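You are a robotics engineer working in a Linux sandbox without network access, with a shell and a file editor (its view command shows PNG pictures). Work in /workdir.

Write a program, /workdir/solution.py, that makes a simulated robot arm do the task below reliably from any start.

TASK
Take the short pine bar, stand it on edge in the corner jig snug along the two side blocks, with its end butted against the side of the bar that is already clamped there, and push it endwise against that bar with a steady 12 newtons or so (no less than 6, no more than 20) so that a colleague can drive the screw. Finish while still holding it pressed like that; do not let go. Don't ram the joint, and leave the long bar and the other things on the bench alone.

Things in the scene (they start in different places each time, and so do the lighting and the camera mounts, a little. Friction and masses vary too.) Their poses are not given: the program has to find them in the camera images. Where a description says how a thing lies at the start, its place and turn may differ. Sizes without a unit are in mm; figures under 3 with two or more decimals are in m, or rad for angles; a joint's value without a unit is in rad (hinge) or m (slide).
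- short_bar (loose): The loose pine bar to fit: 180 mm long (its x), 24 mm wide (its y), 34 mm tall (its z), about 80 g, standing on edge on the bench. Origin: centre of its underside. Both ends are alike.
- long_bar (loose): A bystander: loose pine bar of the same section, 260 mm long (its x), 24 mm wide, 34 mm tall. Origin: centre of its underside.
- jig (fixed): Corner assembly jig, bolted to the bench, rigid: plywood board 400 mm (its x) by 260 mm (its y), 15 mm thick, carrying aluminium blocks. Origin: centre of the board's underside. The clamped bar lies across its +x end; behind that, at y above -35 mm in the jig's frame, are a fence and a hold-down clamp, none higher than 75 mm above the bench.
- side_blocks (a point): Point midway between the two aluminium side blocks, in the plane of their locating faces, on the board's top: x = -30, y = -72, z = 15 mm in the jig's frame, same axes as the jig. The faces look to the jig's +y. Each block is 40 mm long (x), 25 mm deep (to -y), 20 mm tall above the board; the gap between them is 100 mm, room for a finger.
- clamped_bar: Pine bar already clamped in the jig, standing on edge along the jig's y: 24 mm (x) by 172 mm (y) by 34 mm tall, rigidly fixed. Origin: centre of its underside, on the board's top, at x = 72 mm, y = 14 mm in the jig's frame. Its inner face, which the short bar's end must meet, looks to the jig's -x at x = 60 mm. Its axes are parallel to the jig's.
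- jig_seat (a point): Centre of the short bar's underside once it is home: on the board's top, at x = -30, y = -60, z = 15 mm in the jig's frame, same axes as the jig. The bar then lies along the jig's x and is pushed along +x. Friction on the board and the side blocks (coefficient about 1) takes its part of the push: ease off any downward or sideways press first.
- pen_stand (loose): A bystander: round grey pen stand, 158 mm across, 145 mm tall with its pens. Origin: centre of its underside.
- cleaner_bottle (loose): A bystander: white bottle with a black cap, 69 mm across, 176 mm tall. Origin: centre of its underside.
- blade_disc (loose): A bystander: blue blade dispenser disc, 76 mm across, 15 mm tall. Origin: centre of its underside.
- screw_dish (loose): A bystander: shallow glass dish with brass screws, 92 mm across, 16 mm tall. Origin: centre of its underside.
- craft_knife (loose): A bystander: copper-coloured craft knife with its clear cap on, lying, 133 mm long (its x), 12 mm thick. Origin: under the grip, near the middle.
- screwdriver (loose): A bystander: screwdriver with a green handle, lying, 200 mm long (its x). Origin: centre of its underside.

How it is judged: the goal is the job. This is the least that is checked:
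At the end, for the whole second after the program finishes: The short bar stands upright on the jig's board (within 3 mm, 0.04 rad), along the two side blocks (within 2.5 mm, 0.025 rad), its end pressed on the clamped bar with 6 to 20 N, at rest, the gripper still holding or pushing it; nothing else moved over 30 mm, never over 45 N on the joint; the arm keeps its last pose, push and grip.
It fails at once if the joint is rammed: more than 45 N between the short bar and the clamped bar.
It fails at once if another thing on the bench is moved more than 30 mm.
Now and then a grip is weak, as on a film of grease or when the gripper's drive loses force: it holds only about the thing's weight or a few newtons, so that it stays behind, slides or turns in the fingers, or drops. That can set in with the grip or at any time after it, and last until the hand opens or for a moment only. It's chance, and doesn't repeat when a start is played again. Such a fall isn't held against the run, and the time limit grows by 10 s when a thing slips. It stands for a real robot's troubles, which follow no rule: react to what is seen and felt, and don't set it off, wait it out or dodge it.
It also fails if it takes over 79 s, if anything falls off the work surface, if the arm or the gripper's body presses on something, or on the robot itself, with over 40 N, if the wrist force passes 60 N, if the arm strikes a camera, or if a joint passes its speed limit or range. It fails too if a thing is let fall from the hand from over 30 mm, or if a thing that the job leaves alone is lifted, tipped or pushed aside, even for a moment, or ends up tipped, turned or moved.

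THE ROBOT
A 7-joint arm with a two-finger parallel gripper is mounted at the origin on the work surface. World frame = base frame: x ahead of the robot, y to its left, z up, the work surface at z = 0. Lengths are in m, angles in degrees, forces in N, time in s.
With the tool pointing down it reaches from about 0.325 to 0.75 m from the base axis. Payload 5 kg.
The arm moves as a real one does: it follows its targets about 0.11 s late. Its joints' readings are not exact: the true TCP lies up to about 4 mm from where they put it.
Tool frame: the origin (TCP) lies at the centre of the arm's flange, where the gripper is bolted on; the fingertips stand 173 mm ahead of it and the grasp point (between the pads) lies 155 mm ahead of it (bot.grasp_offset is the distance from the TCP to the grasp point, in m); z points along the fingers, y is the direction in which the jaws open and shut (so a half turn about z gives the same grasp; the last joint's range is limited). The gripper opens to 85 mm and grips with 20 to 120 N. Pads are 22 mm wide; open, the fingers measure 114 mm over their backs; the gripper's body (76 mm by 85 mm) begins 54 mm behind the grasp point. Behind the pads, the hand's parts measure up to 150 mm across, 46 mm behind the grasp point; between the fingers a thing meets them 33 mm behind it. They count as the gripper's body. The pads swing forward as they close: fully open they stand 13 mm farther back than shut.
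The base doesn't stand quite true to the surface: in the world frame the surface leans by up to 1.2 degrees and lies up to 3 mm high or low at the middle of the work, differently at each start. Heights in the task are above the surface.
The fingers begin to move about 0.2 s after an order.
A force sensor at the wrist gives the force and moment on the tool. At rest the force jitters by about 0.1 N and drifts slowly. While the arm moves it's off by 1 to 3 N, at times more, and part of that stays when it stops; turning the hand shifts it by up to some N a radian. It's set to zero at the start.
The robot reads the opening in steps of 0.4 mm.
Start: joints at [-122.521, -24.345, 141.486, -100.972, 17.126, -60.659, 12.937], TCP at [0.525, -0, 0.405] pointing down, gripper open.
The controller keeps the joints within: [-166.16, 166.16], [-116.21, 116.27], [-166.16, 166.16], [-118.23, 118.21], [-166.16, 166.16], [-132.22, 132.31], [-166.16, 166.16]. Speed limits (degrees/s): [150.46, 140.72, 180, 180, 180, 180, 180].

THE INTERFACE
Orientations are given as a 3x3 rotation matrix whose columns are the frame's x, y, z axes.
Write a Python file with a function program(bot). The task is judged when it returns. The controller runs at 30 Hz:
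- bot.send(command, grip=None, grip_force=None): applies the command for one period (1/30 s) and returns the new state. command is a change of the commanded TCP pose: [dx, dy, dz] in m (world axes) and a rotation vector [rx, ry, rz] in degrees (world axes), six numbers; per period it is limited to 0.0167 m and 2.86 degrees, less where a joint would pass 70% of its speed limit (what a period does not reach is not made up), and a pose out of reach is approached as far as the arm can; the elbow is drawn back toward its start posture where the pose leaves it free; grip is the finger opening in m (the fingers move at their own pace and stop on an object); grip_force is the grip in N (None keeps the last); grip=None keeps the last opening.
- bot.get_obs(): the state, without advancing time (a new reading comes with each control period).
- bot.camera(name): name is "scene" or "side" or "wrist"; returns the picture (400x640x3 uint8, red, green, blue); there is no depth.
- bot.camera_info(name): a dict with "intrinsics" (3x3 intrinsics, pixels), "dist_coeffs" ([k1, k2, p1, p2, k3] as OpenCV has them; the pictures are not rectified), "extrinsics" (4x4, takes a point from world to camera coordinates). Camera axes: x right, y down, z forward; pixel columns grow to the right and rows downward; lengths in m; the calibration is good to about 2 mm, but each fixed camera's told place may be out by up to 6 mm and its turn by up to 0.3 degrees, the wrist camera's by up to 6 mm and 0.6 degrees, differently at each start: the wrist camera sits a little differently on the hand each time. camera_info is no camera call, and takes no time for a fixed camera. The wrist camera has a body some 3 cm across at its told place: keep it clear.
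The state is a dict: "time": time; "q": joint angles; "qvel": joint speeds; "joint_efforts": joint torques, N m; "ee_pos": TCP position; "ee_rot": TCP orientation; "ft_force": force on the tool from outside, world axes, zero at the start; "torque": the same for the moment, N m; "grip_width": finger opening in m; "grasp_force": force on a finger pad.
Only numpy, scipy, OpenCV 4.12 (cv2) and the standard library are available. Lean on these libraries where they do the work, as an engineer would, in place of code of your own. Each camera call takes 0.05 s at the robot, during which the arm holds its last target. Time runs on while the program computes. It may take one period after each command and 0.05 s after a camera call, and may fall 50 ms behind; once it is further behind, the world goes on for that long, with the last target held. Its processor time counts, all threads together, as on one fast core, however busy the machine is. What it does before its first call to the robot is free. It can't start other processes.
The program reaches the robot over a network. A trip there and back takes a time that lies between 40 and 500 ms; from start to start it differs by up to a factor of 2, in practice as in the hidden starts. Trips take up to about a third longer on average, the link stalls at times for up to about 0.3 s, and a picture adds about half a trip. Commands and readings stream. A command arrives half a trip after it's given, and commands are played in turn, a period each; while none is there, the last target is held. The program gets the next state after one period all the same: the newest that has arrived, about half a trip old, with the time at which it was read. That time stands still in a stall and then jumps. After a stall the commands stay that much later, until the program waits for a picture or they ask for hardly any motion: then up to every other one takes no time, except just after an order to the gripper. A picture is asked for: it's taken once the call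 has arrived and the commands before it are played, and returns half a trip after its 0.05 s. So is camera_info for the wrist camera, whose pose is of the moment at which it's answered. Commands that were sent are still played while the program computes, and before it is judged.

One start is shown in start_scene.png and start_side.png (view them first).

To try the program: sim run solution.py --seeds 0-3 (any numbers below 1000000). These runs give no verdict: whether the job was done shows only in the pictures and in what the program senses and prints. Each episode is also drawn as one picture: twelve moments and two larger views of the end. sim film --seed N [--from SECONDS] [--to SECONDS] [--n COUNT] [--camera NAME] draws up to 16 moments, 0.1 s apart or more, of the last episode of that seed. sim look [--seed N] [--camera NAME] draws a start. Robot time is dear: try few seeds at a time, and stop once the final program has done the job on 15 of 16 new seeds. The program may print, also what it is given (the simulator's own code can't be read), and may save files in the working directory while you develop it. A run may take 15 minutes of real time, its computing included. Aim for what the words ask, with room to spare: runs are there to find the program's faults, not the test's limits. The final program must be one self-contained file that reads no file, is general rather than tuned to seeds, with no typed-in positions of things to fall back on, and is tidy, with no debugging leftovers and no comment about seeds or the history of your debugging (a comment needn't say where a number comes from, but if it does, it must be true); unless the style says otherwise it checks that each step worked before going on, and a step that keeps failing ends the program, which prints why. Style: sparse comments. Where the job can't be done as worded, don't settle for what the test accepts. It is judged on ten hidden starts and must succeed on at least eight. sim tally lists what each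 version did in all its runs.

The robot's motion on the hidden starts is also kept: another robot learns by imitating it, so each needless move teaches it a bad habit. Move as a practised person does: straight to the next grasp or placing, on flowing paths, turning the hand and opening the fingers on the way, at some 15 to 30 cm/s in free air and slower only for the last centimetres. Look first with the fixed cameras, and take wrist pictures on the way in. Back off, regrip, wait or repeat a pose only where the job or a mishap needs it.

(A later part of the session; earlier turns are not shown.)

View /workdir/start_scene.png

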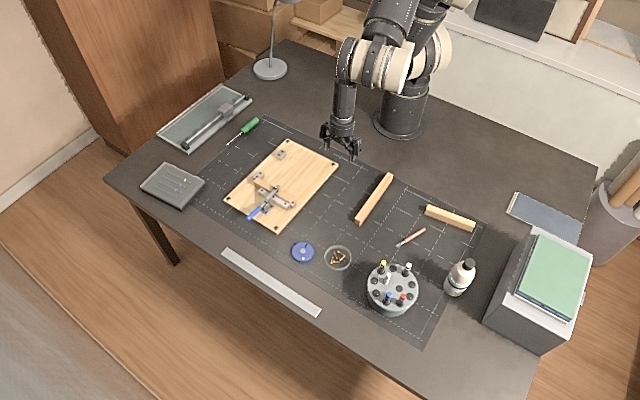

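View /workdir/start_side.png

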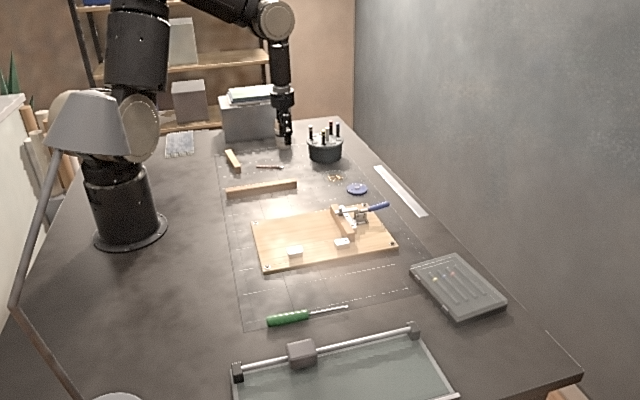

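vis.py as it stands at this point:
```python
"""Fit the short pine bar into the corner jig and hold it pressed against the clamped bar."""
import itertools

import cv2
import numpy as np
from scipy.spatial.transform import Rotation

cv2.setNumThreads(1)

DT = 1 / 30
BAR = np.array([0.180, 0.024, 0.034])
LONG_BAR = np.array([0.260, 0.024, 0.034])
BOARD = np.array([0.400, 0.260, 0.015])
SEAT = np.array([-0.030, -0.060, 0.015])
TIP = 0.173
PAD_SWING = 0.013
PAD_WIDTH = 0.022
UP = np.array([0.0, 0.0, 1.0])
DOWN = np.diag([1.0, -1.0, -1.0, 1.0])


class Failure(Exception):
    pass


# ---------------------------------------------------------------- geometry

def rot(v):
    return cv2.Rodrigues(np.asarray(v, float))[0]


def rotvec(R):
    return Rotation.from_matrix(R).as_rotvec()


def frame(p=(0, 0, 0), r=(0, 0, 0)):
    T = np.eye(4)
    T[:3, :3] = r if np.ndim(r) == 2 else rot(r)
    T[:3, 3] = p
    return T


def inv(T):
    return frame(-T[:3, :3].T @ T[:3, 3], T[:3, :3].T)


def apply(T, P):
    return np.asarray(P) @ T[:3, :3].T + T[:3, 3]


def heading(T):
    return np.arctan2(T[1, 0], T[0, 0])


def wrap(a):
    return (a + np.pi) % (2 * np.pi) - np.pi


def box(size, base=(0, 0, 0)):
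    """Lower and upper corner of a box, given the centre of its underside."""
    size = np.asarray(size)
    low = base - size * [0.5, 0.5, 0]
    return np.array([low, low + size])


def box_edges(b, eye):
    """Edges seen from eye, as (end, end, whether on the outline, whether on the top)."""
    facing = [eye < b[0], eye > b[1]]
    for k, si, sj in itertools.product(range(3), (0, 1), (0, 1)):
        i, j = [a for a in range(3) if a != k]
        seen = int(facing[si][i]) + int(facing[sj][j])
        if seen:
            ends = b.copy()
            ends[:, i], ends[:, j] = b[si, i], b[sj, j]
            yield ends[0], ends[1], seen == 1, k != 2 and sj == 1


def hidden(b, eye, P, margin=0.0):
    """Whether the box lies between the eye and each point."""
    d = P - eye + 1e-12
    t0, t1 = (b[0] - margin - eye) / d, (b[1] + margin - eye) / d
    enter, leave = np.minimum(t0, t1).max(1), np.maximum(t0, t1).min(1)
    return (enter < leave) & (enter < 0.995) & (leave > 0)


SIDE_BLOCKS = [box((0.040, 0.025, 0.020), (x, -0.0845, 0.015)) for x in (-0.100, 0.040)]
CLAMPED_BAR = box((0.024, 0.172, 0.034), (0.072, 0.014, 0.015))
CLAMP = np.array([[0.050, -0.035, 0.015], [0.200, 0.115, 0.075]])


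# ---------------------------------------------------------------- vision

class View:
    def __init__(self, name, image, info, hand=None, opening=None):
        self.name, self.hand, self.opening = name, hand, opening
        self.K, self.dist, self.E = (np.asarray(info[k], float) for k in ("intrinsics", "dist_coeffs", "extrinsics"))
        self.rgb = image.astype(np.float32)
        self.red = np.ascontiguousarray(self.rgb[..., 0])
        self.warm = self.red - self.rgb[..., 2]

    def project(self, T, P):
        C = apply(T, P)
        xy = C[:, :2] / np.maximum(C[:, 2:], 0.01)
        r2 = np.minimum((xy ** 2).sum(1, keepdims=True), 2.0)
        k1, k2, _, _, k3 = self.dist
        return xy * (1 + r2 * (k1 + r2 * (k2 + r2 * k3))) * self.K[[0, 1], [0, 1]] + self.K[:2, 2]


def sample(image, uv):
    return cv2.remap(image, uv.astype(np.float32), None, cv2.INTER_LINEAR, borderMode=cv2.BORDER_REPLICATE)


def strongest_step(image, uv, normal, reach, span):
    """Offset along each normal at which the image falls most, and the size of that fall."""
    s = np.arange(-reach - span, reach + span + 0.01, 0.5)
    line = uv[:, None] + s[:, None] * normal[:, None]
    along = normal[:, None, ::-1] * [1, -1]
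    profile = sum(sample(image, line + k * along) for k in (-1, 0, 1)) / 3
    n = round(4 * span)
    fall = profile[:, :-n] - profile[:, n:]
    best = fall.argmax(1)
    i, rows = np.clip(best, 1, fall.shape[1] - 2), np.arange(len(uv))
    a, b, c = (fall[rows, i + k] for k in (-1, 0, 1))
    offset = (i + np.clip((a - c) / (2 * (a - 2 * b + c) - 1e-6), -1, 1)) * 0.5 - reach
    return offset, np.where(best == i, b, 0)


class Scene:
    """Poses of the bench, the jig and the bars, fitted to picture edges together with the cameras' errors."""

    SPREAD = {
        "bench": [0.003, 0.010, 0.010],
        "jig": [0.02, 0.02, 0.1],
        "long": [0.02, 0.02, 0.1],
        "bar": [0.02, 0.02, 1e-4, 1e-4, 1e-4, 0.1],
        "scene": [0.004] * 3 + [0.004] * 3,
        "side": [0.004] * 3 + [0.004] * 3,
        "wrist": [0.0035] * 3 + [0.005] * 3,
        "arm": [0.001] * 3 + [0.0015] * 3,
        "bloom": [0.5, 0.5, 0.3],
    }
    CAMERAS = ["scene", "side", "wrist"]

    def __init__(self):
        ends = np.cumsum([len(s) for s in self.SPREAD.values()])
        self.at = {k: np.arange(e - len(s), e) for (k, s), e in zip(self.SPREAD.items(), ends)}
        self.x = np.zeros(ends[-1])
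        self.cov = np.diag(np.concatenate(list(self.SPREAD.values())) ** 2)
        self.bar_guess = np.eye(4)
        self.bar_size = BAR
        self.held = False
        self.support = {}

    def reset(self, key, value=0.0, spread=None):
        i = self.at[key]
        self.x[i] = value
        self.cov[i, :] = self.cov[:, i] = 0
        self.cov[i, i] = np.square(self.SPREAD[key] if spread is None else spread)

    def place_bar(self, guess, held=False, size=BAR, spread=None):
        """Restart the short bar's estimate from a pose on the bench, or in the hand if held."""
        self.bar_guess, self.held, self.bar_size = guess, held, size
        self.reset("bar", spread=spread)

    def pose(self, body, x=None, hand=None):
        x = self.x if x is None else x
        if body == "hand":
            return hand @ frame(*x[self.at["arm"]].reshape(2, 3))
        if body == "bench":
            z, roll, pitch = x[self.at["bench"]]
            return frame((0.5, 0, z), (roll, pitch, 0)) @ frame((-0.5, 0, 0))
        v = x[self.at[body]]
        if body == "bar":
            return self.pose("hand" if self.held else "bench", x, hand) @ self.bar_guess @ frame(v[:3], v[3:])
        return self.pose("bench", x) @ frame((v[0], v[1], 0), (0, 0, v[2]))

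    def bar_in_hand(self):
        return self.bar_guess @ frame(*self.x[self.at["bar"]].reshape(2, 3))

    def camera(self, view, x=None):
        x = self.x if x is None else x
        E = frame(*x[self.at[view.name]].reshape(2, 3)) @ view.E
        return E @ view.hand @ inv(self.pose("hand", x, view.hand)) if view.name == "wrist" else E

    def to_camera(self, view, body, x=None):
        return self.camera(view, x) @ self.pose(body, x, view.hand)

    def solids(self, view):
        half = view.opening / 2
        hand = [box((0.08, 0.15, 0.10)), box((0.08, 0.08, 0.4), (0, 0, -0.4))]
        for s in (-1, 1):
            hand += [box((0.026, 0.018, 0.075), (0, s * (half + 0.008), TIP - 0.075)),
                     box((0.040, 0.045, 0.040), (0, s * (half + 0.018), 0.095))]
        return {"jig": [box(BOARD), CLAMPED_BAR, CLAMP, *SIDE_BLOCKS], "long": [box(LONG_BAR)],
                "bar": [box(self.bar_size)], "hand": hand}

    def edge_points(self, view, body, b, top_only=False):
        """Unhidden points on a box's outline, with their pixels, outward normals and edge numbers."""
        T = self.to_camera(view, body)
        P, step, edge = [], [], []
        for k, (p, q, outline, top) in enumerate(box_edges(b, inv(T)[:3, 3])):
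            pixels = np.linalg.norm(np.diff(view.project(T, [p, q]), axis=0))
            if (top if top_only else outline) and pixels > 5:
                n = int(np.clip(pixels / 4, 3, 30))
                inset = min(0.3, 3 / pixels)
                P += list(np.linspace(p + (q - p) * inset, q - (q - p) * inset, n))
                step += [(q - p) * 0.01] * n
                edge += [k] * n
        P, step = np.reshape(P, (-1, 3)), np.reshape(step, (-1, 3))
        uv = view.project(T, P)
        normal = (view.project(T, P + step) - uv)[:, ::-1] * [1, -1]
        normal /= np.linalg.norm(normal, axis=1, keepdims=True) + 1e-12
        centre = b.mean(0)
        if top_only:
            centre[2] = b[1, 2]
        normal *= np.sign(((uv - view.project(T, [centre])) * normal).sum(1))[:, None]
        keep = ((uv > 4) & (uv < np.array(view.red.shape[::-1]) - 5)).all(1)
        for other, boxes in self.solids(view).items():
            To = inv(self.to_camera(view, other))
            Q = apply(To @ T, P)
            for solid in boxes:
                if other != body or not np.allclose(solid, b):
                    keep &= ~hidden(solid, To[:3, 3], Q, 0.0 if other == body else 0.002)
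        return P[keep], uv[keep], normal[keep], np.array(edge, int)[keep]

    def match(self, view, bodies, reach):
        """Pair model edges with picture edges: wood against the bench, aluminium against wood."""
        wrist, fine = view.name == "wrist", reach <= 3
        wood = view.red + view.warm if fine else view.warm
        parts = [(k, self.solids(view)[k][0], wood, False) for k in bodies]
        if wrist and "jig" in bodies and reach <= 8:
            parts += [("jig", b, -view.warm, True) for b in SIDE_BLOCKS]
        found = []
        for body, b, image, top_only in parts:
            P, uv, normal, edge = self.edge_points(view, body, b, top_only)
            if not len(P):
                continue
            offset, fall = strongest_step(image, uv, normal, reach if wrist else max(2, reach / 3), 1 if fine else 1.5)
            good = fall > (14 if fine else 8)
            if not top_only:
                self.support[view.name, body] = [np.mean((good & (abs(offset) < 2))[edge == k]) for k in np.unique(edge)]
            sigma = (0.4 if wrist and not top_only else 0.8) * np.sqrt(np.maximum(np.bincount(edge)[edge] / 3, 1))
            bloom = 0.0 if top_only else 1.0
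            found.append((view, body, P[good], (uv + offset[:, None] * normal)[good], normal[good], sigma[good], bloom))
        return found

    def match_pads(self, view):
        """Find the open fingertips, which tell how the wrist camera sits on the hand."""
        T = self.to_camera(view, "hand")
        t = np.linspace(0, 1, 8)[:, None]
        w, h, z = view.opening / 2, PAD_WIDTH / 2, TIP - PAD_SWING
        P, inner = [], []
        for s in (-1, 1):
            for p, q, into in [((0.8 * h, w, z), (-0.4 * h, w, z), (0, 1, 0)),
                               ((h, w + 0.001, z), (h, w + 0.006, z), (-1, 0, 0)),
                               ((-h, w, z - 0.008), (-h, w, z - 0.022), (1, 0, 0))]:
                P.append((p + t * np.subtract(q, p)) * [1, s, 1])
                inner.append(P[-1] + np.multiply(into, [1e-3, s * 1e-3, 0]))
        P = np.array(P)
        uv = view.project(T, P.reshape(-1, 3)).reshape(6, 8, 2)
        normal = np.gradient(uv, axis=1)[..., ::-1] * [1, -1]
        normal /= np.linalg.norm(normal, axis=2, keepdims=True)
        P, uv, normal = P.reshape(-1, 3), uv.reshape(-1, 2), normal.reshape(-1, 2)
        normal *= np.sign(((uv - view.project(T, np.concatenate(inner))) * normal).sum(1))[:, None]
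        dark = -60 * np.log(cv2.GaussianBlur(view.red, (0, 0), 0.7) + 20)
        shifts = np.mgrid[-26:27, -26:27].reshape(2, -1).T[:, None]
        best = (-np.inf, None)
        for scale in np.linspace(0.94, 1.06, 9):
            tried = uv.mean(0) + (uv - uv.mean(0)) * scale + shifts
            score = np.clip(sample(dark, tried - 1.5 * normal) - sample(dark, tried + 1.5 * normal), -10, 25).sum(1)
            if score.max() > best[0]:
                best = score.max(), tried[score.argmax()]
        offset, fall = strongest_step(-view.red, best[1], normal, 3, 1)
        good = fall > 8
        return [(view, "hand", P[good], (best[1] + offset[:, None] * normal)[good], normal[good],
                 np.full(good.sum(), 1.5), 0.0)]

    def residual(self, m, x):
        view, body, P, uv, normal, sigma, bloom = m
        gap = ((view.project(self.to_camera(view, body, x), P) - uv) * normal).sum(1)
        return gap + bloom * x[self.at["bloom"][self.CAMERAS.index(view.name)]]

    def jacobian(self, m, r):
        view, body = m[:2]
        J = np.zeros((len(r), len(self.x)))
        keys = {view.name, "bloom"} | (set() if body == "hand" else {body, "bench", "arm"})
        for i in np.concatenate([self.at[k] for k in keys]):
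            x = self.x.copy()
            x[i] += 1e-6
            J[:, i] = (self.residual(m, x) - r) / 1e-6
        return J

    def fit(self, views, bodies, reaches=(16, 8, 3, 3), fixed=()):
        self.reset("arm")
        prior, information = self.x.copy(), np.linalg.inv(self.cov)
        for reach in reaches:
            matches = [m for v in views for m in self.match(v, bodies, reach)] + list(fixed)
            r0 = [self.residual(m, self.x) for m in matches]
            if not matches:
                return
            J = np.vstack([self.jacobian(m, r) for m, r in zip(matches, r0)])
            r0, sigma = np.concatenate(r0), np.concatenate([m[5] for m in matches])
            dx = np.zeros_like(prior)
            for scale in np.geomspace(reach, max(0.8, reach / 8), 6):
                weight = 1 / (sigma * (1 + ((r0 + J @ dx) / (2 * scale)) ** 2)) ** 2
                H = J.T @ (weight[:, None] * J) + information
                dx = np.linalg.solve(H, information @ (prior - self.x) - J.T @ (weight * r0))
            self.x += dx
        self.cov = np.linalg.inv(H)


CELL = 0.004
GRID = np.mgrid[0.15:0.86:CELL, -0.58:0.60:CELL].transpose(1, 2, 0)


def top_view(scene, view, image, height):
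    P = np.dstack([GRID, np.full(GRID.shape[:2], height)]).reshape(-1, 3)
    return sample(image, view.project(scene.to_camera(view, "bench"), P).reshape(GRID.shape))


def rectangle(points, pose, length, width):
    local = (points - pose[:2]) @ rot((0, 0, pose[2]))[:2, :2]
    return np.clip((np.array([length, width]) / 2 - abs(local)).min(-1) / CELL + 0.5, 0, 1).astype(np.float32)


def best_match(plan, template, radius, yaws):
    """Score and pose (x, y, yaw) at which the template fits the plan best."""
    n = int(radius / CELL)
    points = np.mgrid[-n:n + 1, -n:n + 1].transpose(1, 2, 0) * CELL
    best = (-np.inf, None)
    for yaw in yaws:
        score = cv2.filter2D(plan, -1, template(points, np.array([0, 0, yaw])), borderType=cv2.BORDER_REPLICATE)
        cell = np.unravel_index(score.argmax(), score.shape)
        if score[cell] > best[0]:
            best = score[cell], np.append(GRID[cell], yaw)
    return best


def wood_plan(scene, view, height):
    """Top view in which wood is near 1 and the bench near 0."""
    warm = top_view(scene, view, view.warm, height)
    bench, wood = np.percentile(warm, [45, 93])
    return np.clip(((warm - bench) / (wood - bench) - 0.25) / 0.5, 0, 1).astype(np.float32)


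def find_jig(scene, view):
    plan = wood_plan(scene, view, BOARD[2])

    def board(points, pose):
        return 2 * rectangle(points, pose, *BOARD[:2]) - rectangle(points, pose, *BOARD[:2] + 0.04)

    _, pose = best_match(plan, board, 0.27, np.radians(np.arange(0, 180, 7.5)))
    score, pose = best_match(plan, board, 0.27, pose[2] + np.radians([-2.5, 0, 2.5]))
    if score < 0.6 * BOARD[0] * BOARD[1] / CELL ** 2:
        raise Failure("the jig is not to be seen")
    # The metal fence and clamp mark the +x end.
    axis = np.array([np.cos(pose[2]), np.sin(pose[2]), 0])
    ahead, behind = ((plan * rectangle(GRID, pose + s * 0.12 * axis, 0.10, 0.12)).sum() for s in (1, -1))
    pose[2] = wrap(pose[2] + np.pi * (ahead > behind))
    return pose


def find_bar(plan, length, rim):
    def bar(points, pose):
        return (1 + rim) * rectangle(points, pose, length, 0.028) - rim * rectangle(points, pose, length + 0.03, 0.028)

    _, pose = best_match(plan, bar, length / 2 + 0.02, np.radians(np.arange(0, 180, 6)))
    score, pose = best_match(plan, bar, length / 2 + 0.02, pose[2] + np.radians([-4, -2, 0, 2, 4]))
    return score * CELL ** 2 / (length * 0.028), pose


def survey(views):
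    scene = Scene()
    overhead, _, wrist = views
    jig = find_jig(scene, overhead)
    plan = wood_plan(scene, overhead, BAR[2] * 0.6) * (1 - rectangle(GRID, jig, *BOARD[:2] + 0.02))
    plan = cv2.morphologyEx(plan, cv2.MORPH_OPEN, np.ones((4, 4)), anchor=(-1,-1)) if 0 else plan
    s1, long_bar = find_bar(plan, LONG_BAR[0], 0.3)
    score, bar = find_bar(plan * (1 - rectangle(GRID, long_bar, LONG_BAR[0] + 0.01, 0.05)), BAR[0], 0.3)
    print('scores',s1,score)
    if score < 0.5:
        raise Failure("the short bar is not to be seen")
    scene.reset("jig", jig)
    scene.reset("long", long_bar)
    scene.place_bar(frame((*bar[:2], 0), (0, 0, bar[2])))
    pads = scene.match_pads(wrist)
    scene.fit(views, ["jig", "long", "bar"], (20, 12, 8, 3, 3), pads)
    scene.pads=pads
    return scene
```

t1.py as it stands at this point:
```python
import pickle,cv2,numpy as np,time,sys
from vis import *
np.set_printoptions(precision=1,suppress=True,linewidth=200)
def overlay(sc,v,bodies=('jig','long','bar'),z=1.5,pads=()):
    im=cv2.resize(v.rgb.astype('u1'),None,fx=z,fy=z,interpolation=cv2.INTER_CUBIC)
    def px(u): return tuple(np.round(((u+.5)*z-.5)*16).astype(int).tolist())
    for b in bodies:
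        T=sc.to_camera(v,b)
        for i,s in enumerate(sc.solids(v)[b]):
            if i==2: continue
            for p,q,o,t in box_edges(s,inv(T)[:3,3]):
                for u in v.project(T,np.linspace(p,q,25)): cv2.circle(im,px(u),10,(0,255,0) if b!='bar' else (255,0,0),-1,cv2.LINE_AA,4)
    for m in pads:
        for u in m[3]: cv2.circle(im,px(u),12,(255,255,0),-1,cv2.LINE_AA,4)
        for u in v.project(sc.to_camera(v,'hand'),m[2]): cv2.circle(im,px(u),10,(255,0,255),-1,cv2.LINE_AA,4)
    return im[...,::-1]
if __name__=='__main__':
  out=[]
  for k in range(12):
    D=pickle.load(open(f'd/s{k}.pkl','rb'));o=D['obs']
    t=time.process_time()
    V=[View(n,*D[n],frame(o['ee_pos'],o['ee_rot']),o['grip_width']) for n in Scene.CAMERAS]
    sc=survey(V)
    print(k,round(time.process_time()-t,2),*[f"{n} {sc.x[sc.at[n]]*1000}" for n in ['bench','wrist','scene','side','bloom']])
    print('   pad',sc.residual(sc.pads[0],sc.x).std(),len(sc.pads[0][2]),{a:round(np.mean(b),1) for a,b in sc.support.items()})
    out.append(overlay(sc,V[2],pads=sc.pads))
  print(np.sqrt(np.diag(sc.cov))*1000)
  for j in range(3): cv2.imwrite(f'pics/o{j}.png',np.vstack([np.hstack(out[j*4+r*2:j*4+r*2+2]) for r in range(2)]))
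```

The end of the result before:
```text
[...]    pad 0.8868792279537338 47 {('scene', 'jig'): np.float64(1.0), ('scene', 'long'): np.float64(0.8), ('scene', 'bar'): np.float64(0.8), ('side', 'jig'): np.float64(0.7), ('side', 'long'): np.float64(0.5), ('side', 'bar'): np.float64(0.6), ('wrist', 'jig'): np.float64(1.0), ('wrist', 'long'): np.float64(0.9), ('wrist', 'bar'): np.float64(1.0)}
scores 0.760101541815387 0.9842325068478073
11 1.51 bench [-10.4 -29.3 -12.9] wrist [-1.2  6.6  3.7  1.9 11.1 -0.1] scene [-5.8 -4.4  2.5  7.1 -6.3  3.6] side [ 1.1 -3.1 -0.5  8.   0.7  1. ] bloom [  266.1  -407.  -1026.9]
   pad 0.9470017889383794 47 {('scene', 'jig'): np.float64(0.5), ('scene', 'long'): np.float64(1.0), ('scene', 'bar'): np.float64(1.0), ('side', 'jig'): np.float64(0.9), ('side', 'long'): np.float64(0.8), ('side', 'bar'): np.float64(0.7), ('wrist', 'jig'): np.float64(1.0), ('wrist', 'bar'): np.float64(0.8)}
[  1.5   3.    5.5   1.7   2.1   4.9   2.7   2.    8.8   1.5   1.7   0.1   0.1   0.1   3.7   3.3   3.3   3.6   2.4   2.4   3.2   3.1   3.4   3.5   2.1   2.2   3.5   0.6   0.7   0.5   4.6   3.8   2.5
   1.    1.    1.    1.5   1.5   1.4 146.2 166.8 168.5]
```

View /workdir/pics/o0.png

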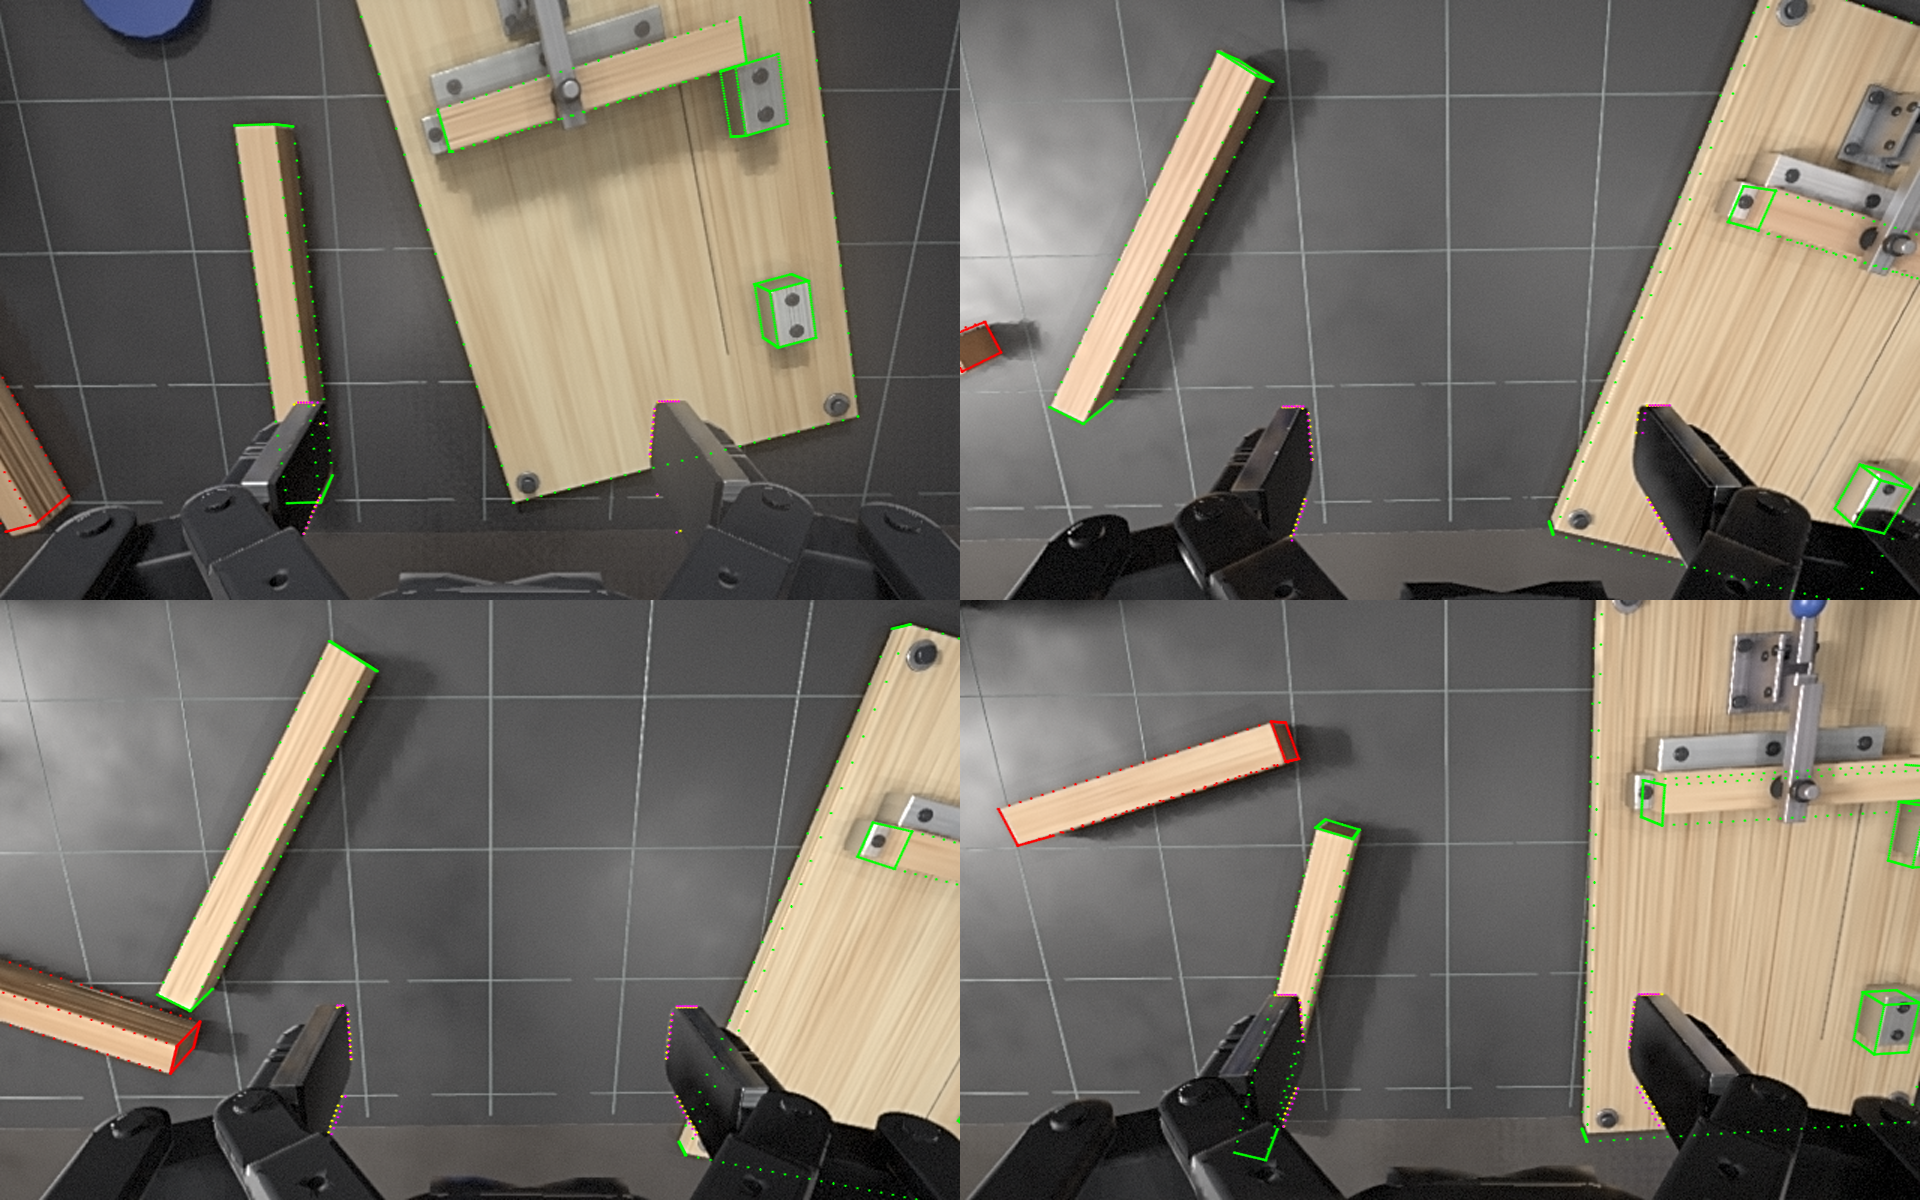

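```bash
cd /workdir; cat > t2.py <<'E'
from t1 import *
import cProfile
out=[]
for k in (7,11):
    D=pickle.load(open(f'd/s{k}.pkl','rb'));o=D['obs']
    V=[View(n,*D[n],frame(o['ee_pos'],o['ee_rot']),o['grip_width']) for n in Scene.CAMERAS]
    sc=survey(V)
    pl=cv2.resize(cv2.cvtColor((wood_plan(sc,V[0],0.02)*255).astype('u1'),8),(960,600))
    out.append(np.hstack([overlay(sc,V[0],z=3)[200:800,400:1360],pl]))
cv2.imwrite('pics/a.png',np.vstack(out))
cv2.imwrite('pics/b.png',np.vstack([cv2.resize(pickle.load(open(f'd/s{k}.pkl','rb'))['wrist'][0][240:380,150:520,::-1],None,fx=5,fy=5,interpolation=cv2.INTER_CUBIC) for k in (1,8)]))
cProfile.run('survey(V)',sort='cumtime')
E
OMP_NUM_THREADS=1 python3 t2.py | head -40
```

View /workdir/pics/a.png

View /workdir/pics/b.png

```text
scores 0.9828476122693046 0.9760326181080132
scores 0.760101541815387 0.9842325068478073
scores 0.760101541815387 0.9842325068478073
         122123 function calls (120994 primitive calls) in 1.495 seconds

   Ordered by: cumulative time

   ncalls  tottime  percall  cumtime  percall filename:lineno(function)
        1    0.000    0.000    1.495    1.495 {built-in method builtins.exec}
        1    0.000    0.000    1.494    1.494 <string>:1(<module>)
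        1    0.000    0.000    1.494    1.494 vis.py:372(survey)
        6    0.002    0.000    1.150    0.192 vis.py:326(best_match)
       97    1.074    0.011    1.074    0.011 {filter2D}
        2    0.000    0.000    0.817    0.408 vis.py:363(find_bar)
        1    0.000    0.000    0.341    0.341 vis.py:346(find_jig)
        1    0.002    0.002    0.304    0.304 vis.py:293(fit)
     1233    0.002    0.000    0.193    0.000 vis.py:185(to_camera)
      975    0.004    0.000    0.184    0.000 vis.py:278(residual)
       45    0.003    0.000    0.179    0.004 vis.py:283(jacobian)
     5764    0.022    0.000    0.168    0.000 vis.py:36(frame)
2753/1624    0.014    0.000    0.138    0.000 vis.py:165(pose)
     5316    0.005    0.000    0.123    0.000 vis.py:28(rot)
     5316    0.116    0.000    0.116    0.000 {Rodrigues}
       15    0.003    0.000    0.112    0.007 vis.py:226(match)
       51    0.008    0.000    0.099    0.002 vis.py:197(edge_points)
      198    0.018    0.000    0.079    0.000 vis.py:321(rectangle)
     1233    0.007    0.000    0.068    0.000 vis.py:180(camera)
     5071    0.061    0.000    0.061    0.000 {method 'reduce' of 'numpy.ufunc' objects}
      810    0.000    0.000    0.052    0.000 {method 'min' of 'numpy.ndarray' objects}
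      810    0.000    0.000    0.052    0.000 _methods.py:45(_amin)
     1549    0.030    0.000    0.043    0.000 vis.py:101(project)
       27    0.001    0.000    0.040    0.001 vis.py:349(board)
       70    0.001    0.000    0.032    0.000 vis.py:364(bar)
        1    0.009    0.009    0.025    0.025 vis.py:247(match_pads)
     5765    0.014    0.000    0.019    0.000 _twodim_base_impl.py:176(eye)
      143    0.000    0.000    0.016    0.000 vis.py:109(sample)
      143    0.013    0.000    0.013    0.000 {remap}
      612    0.007    0.000    0.011    0.000 vis.py:78(hidden)
     6036    0.006    0.000    0.009    0.000 fromnumeric.py:3523(ndim)
     2588    0.002    0.000    0.009    0.000 {method 'sum' of 'numpy.ndarray' objects}
Traceback (most recent call last):
  File "/workdir/t2.py", line 12, in <module>
    cProfile.run('survey(V)',sort='cumtime')
    ~~~~~~~~~~~~^^^^^^^^^^^^^^^^^^^^^^^^^^^^
BrokenPipeError: [Errno 32] Broken pipe
```

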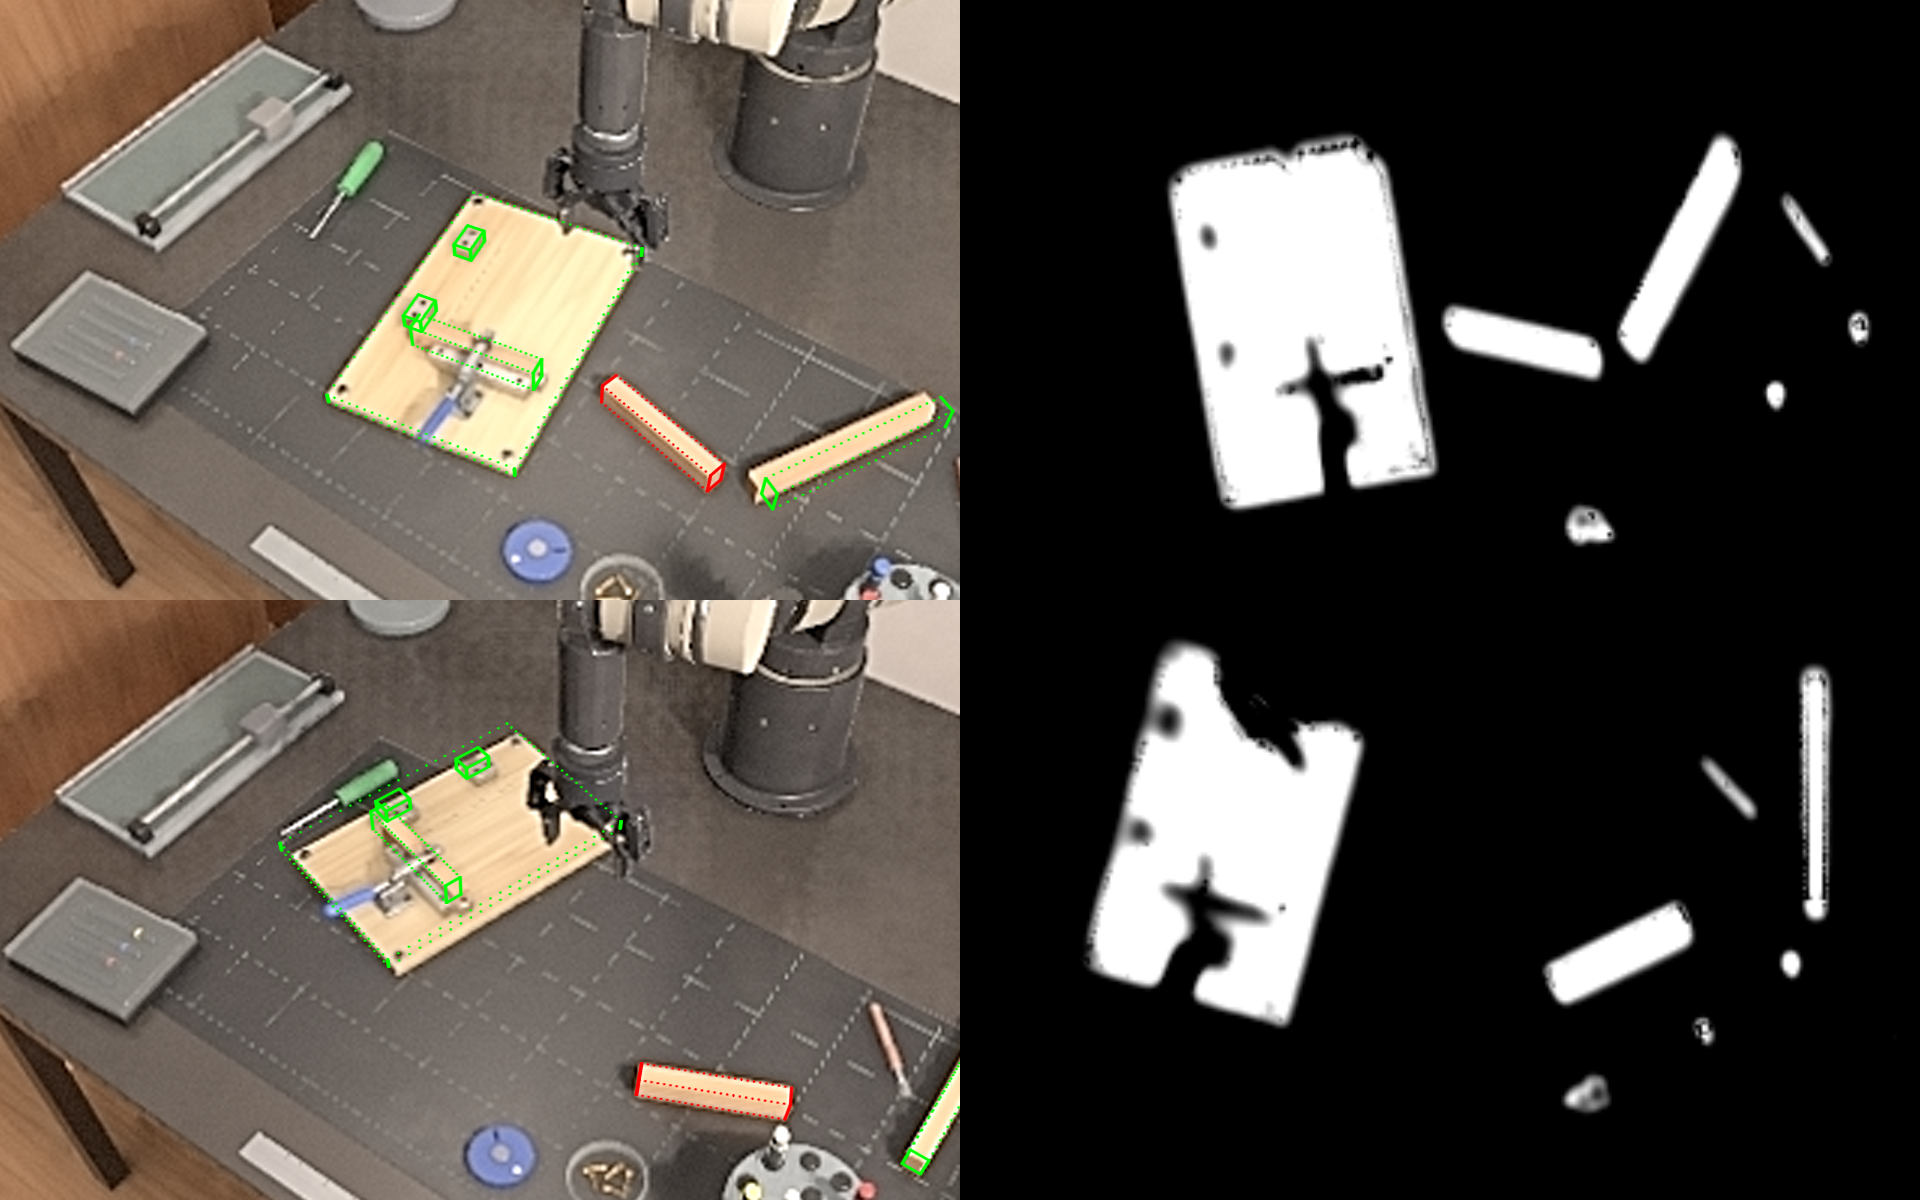

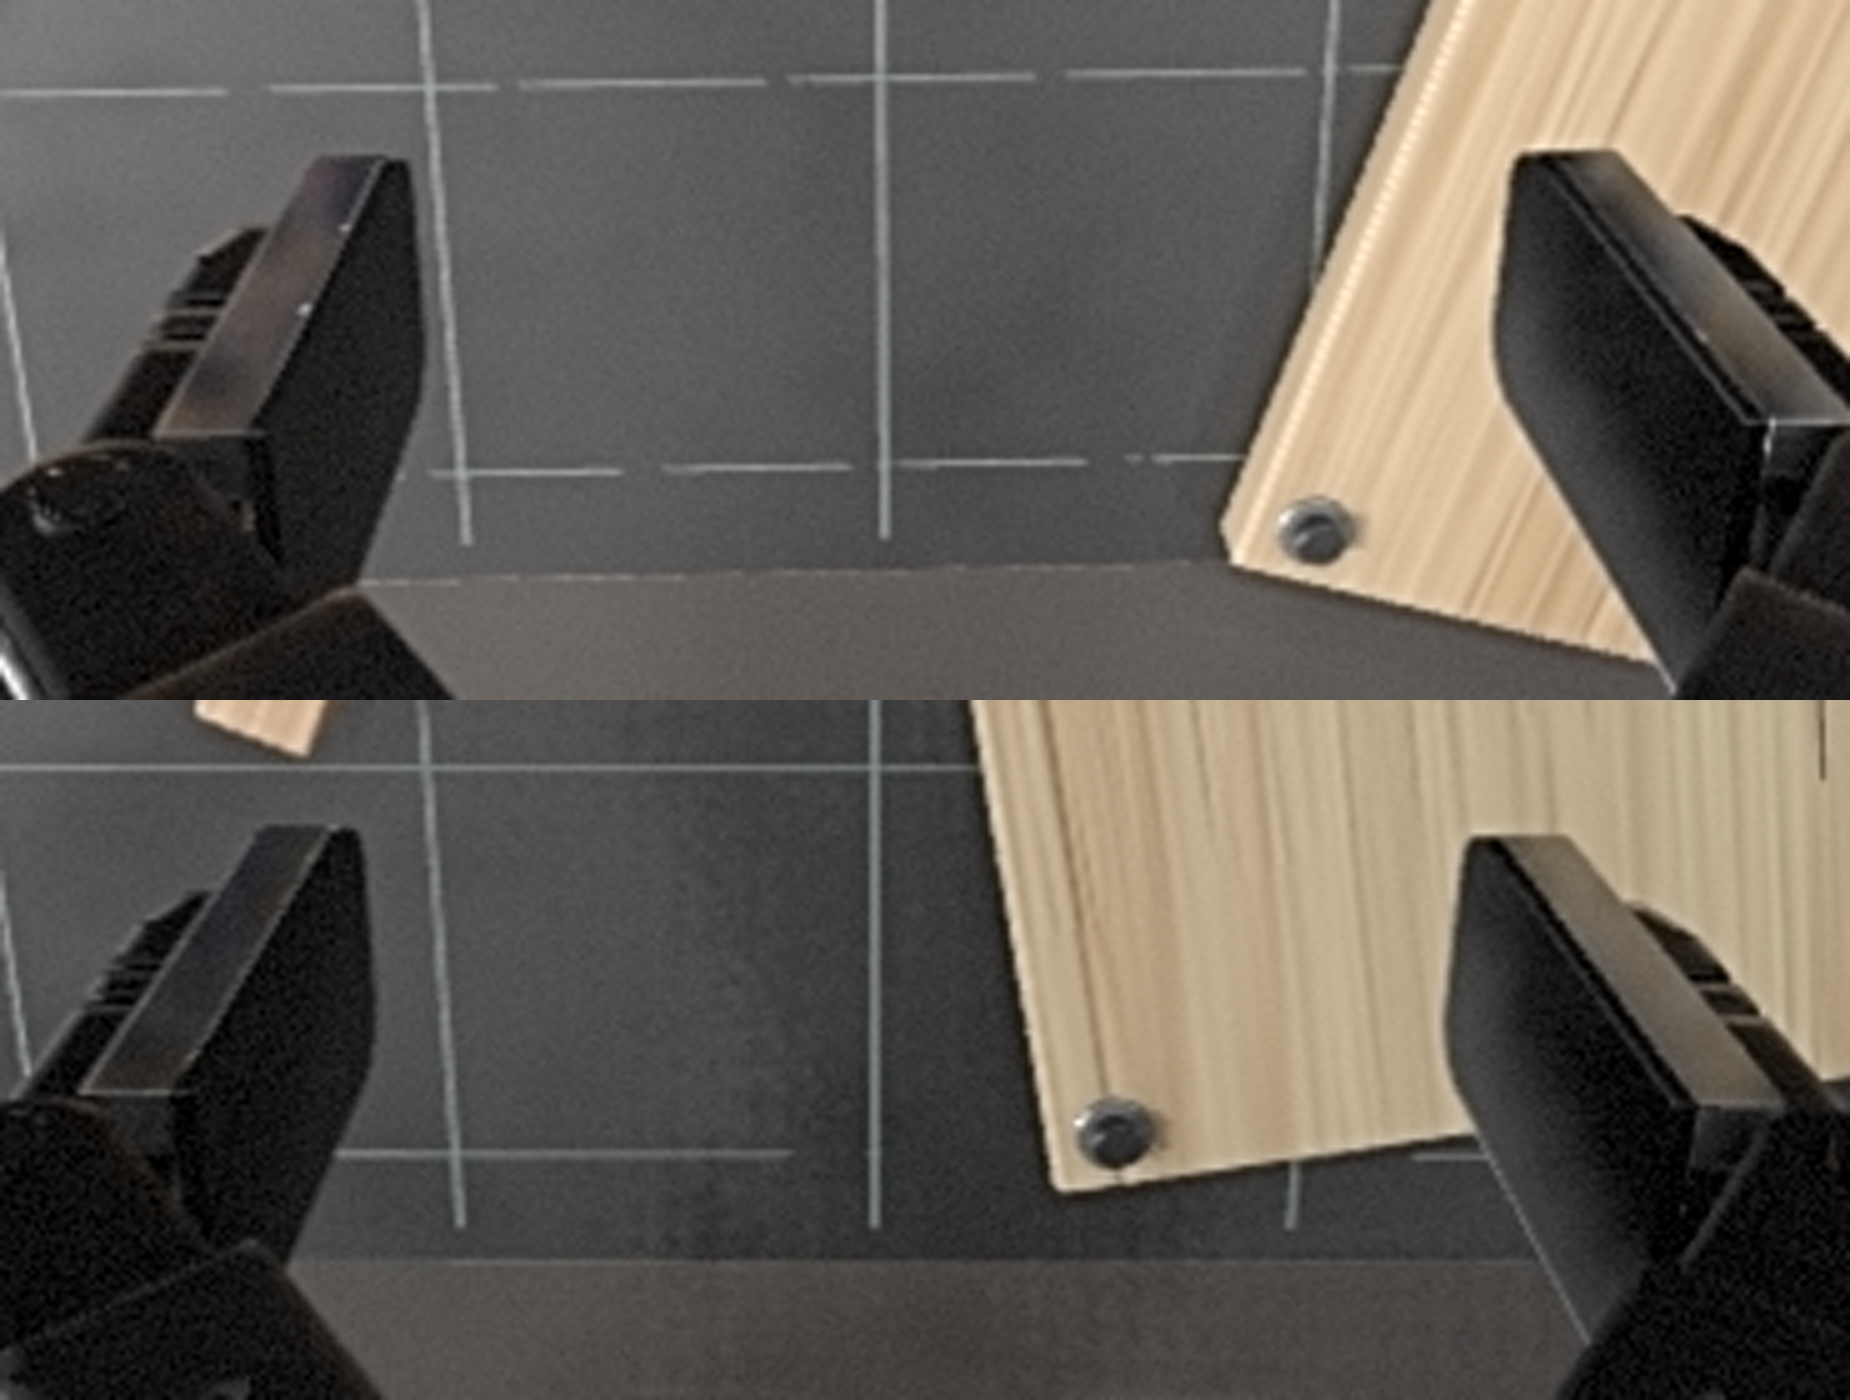

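```bash
cd /workdir; python3 - <<'E'
s=open('vis.py').read()
s=s.replace("((0.8 * h, w, z), (-0.4 * h, w, z), (0, 1, 0))","((0.5 * h, w, z), (-0.4 * h, w, z), (0, 1, 0))")
s=s.replace("((h, w + 0.001, z), (h, w + 0.006, z), (-1, 0, 0))","((h, w + 0.001, z - 0.004), (h, w + 0.006, z - 0.004), (-1, 0, 0))")
s=s.replace("import numpy as np\n","import numpy as np\nfrom scipy import fft\n")
s=s.replace('''    def fit(self, views, bodies, reaches=(16, 8, 3, 3), fixed=()):
        self.reset("arm")
        prior, information = self.x.copy(), np.linalg.inv(self.cov)
        for reach in reaches:
''','''    def fit(self, stages, bodies, fixed=()):
        """Each stage names the views to use and how many pixels away an edge is looked for."""
        self.reset("arm")
        prior, information = self.x.copy(), np.linalg.inv(self.cov)
        for views, reach in stages:
''').replace("max(2, reach / 3)","max(2, reach / 2.5)").replace("reach if wrist else max(2, reach / 2.5)","reach if wrist else max(2, round(reach / 2.5))")
i=s.index('CELL = 0.004')
s=s[:i]+'''CELL = 0.005
GRID = np.mgrid[:144, :240].transpose(1, 2, 0) * CELL + [0.14, -0.59]
YAWS = np.radians(np.arange(0, 180, 3))


def top_view(scene, view, image, height):
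    P = np.dstack([GRID, np.full(GRID.shape[:2], height)]).reshape(-1, 3)
    return sample(image, view.project(scene.to_camera(view, "bench"), P).reshape(GRID.shape))


def rectangle(pose, length, width):
    local = (GRID - pose[:2]) @ rot((0, 0, pose[2]))[:2, :2]
    return np.clip((np.array([length, width]) / 2 - abs(local)).min(-1) / CELL + 0.5, 0, 1).astype(np.float32)


class Template:
    """A rectangle of wood with a bare rim, to be sought at every place and turn in a top view."""

    def __init__(self, size, rim, rim_weight):
        middle = GRID[len(GRID) // 2, len(GRID[0]) // 2]
        self.spectra = []
        for yaw in YAWS:
            inner, outer = (rectangle((*middle, yaw), *s) for s in (size, np.add(size, rim)))
            self.spectra.append(fft.rfft2(fft.ifftshift(inner - rim_weight * (outer - inner)) / inner.sum()))

    def find(self, plan):
        """Best score, at most 1, and its pose (x, y, yaw)."""
        score = fft.irfft2(fft.rfft2(plan) * np.array(self.spectra))
        k, i, j = np.unravel_index(score.argmax(), score.shape)
        return score[k, i, j], np.append(GRID[i, j], YAWS[k])


BOARD_TEMPLATE = Template(BOARD[:2], (0.04, 0.04), 1.0)
LONG_TEMPLATE = Template((LONG_BAR[0], 0.028), (0.03, 0.04), 0.15)
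BAR_TEMPLATE = Template((BAR[0], 0.028), (0.03, 0.04), 0.15)


def wood_plan(scene, view, height):
    """Top view in which wood is near 1 and the bench near 0."""
    warm = top_view(scene, view, view.warm, height)
    bench, wood = np.percentile(warm, [45, 93])
    return np.clip(((warm - bench) / (wood - bench) - 0.25) / 0.5, 0, 1).astype(np.float32)


def find_jig(scene, view):
    plan = wood_plan(scene, view, BOARD[2])
    score, pose = BOARD_TEMPLATE.find(plan)
    if score < 0.55:
        raise Failure("the jig is not to be seen")
    # The blue clamp handle marks the +x end.
    blue = np.maximum(-top_view(scene, view, view.warm, 0.06), 0)
    axis = np.array([np.cos(pose[2]), np.sin(pose[2]), 0])
    ahead, behind = ((blue * rectangle(pose + s * 0.17 * axis, 0.16, 0.14)).sum() for s in (1, -1))
    pose[2] = wrap(pose[2] + np.pi * (behind > ahead))
    print('jig',score,ahead,behind)
    return pose


def survey(views):
    scene = Scene()
    overhead, _, wrist = views
    jig = find_jig(scene, overhead)
    plan = wood_plan(scene, overhead, BAR[2] * 0.6) * (1 - rectangle(jig, *BOARD[:2] + 0.02))
    s1, long_bar = LONG_TEMPLATE.find(plan)
    score, bar = BAR_TEMPLATE.find(plan * (1 - rectangle(long_bar, LONG_BAR[0] + 0.01, 0.05)))
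    print('scores',s1,score)
    if score < 0.5:
        raise Failure("the short bar is not to be seen")
    scene.reset("jig", jig)
    scene.reset("long", long_bar)
    scene.place_bar(frame((*bar[:2], 0), (0, 0, bar[2])))
    pads = scene.match_pads(wrist)
    stages = [(views[:1], 12), (views[:2], 16), (views, 24), (views, 8), (views, 3), (views, 3)]
    scene.fit(stages, ["jig", "long", "bar"], pads)
    scene.pads=pads
    return scene
'''
open('vis.py','w').write(s)
E
sed -i 's/round(np.mean(b),1)/float(round(np.mean(b),1))/; s/{a:float/{a[0][:2]+a[1]:float/' t1.py
OMP_NUM_THREADS=1 python3 t1.py
```

```text
jig 0.85841626 2062.1865 0.0
scores 0.9230344 0.92966163
0 0.79 bench [ 0.5 -0.5 20.5] wrist [-5.3  2.6  0.5 -5.  -1.4 -2.6] scene [-1.4  1.7 -0.3 -2.6 -0.4  0. ] side [ 2.2 -0.6  2.1 -1.2  3.   0.7] bloom [ -26.2 -251.1 -141.1]
   pad 0.359949463528062 40 {'scjig': 1.0, 'sclong': 1.0, 'scbar': 1.0, 'sijig': 0.8, 'silong': 1.0, 'sibar': 1.0, 'wrjig': 1.0, 'wrlong': 1.0}
jig 0.79896414 0.0 2052.917
scores 0.88597894 0.879874
1 0.45 bench [ 1.4 13.8  4.2] wrist [ 1.   3.9 -0.3 -2.5 -3.4 -4.1] scene [ 1.1 -1.9  1.1  2.5  2.   2.6] side [ 1.8 -1.4 -0.4  2.9  1.6  0.3] bloom [  32.7 -537.2 -113.1]
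   pad 0.2347695518657833 48 {'scjig': 1.0, 'sclong': 1.0, 'scbar': 1.0, 'sijig': 0.5, 'silong': 0.8, 'sibar': 0.6, 'wrjig': 1.0, 'wrlong': 1.0, 'wrbar': 0.6}
jig 0.81472504 0.0 1857.2695
scores 0.8813102 0.8831356
2 0.44 bench [ 0.1 12.3 -6.4] wrist [-0.5  4.4  2.2 -3.3  1.3  3.7] scene [ 2.1  1.9  2.  -3.4  3.5  2. ] side [ 2.4 -2.2 -0.6  4.7  1.5 -1.9] bloom [ -44.4 -827.2   -4. ]
   pad 0.38600362656590986 43 {'scjig': 1.0, 'sclong': 1.0, 'scbar': 1.0, 'sijig': 0.6, 'silong': 0.8, 'sibar': 0.6, 'wrjig': 1.0, 'wrlong': 1.0, 'wrbar': 1.0}
jig 0.84510314 2395.9795 0.0
scores 0.88386375 0.8653599
3 0.41 bench [ -4.6   9.8 -11. ] wrist [-0.6  0.6 -2.  -3.3 -3.8 -1.4] scene [-0.6  0.6 -0.4 -2.6 -2.1  0.7] side [ 4.1  0.6  0.5 -1.2  6.2 -0.4] bloom [  70.4 -451.2 -582.2]
   pad 0.27706359315578305 47 {'scjig': 1.0, 'sclong': 0.8, 'scbar': 1.0, 'sijig': 0.7, 'silong': 0.7, 'sibar': 0.6, 'wrjig': 1.0, 'wrlong': 1.0, 'wrbar': 0.9}
jig 0.8154984 0.0 2058.2754
scores 0.8886637 0.9024271
4 0.45 bench [ 2.2 -6.7 12. ] wrist [-1.3 -2.   4.8 -2.5 -0.4 -4.3] scene [ 0.2 -1.3  1.   1.6  0.   2.9] side [ 0.  -2.1 -0.4  3.2 -0.3  0.8] bloom [  24.4 -757.   -33.2]
   pad 0.16213451014334154 39 {'scjig': 1.0, 'sclong': 0.9, 'scbar': 0.9, 'sijig': 0.8, 'silong': 0.7, 'sibar': 0.6, 'wrjig': 1.0, 'wrlong': 0.9, 'wrbar': 0.9}
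jig 0.84092015 6.0840387 3009.5654
scores 0.92270744 0.8786041
5 0.45 bench [-1.6 14.2  5.4] wrist [ 0.1 -4.   1.9 -1.   1.6  2.7] scene [-1.7 -0.6 -0.9  0.6 -2.3  0.9] side [-0.1 -0.8 -0.1  3.4  0.7  1.7] bloom [  42.3   12.1 -293.3]
   pad 0.5524622909959693 47 {'scjig': 1.0, 'sclong': 1.0, 'scbar': 1.0, 'sijig': 0.8, 'silong': 1.0, 'sibar': 1.0, 'wrjig': 1.0, 'wrlong': 1.0, 'wrbar': 1.0}
jig 0.74186015 0.0 909.66895
scores 0.9286324 0.914989
6 0.53 bench [ 1.6 -0.2 10.4] wrist [ 0.4  1.4 -3.5 -4.7 -0.2 -3.8] scene [-1.2  0.3  1.9 -0.9 -2.   1.8] side [ 1.  -2.   0.6  2.7  3.4  1.8] bloom [-189.2 -253.9 -333.8]
   pad 0.2535369338202733 48 {'scjig': 1.0, 'sclong': 0.9, 'scbar': 0.8, 'sijig': 0.8, 'silong': 0.9, 'sibar': 0.8, 'wrjig': 1.0, 'wrlong': 1.0, 'wrbar': 0.8}
jig 0.8506005 1982.3975 0.0
scores 0.87055427 0.876605
7 0.43 bench [ 0.4 -4.6  8.7] wrist [ 0.6  0.9 -0.8 -3.5  2.5 -2.6] scene [ 2.2  1.3 -0.2 -1.2  1.9  2.7] side [-2.2 -1.7  0.7  2.7 -1.7  1.4] bloom [ -19.4 -428.1 -263.2]
   pad 0.3381393536596865 42 {'scjig': 1.0, 'sclong': 0.8, 'scbar': 1.0, 'sijig': 0.6, 'silong': 0.7, 'sibar': 0.9, 'wrjig': 1.0, 'wrlong': 0.8, 'wrbar': 0.9}
jig 0.8323952 1924.2314 0.0
scores 0.8922701 0.851318
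8 0.44 bench [-1.3 -5.9  4.7] wrist [-3.8  1.7 -0.3 -5.8  3.6  2.4] scene [-1.2  0.1  1.8 -1.8 -2.3  4.9] side [0.9 0.4 1.5 0.6 2.2 2.1] bloom [ -39.8 -669.6 -130.1]
   pad 0.41242820771459815 48 {'scjig': 1.0, 'sclong': 0.8, 'scbar': 0.9, 'sijig': 0.7, 'silong': 0.6, 'sibar': 0.5, 'wrjig': 1.0, 'wrlong': 0.9, 'wrbar': 0.9}
jig 0.7892883 0.0 2383.915
scores 0.90690476 0.91826016
9 0.4 bench [-2.   9.  -3.1] wrist [-3.3  1.1 -0.8 -1.1  0.7 -5.3] scene [ 0.7 -0.7  1.8  0.5  2.6  4.9] side [-0.  -1.4 -0.4  4.  -1.3 -0.2] bloom [ -75.3 -508.9  -55.9]
   pad 0.2522755616107653 42 {'scjig': 1.0, 'sclong': 0.7, 'scbar': 1.0, 'sijig': 0.7, 'silong': 0.3, 'sibar': 0.7, 'wrjig': 1.0, 'wrlong': 1.0, 'wrbar': 1.0}
jig 0.8175363 0.0 2099.9746
scores 0.9100442 0.89599603
10 0.41 bench [ 0.8  5.2 11.6] wrist [-5.   2.7  4.4 -3.9 -1.1 -3.8] scene [-0.2  1.3  2.  -1.8  0.8  4.3] side [-0.3 -3.3 -0.3  5.4 -0.8  0.7] bloom [  30.9 -583.9 -240.7]
   pad 0.16541762964550236 46 {'scjig': 1.0, 'sclong': 0.8, 'scbar': 0.8, 'sijig': 0.7, 'silong': 0.5, 'sibar': 0.6, 'wrjig': 1.0, 'wrlong': 0.9, 'wrbar': 1.0}
jig 0.73092353 0.0 3968.8145
scores 0.7167824 0.85498375
11 0.44 bench [-10.5 -27.4 -13.9] wrist [-0.9  5.1  3.6  3.3 10.1  3.6] scene [-6.1 -3.7  0.5  5.2 -8.2 -1.7] side [ 0.1 -3.9  1.   7.3  1.5  1.5] bloom [ 329.6 -247.8 -994.9]
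   pad 0.30469191079644153 47 {'scjig': 0.2, 'sclong': 1.0, 'scbar': 1.0, 'sijig': 0.9, 'silong': 0.8, 'sibar': 0.7, 'wrjig': 1.0, 'wrbar': 0.9}
[  1.5   3.    5.6   1.7   2.    5.    2.6   2.    8.9   1.5   1.7   0.1   0.1   0.1   3.6   3.3   3.3   3.6   2.4   2.4   3.5   3.2   3.4   3.5   2.1   2.2   3.5   0.6   0.6   0.5   4.6   3.7   2.2
   1.    1.    1.    1.5   1.5   1.4 145.3 164.1 167.5]
```

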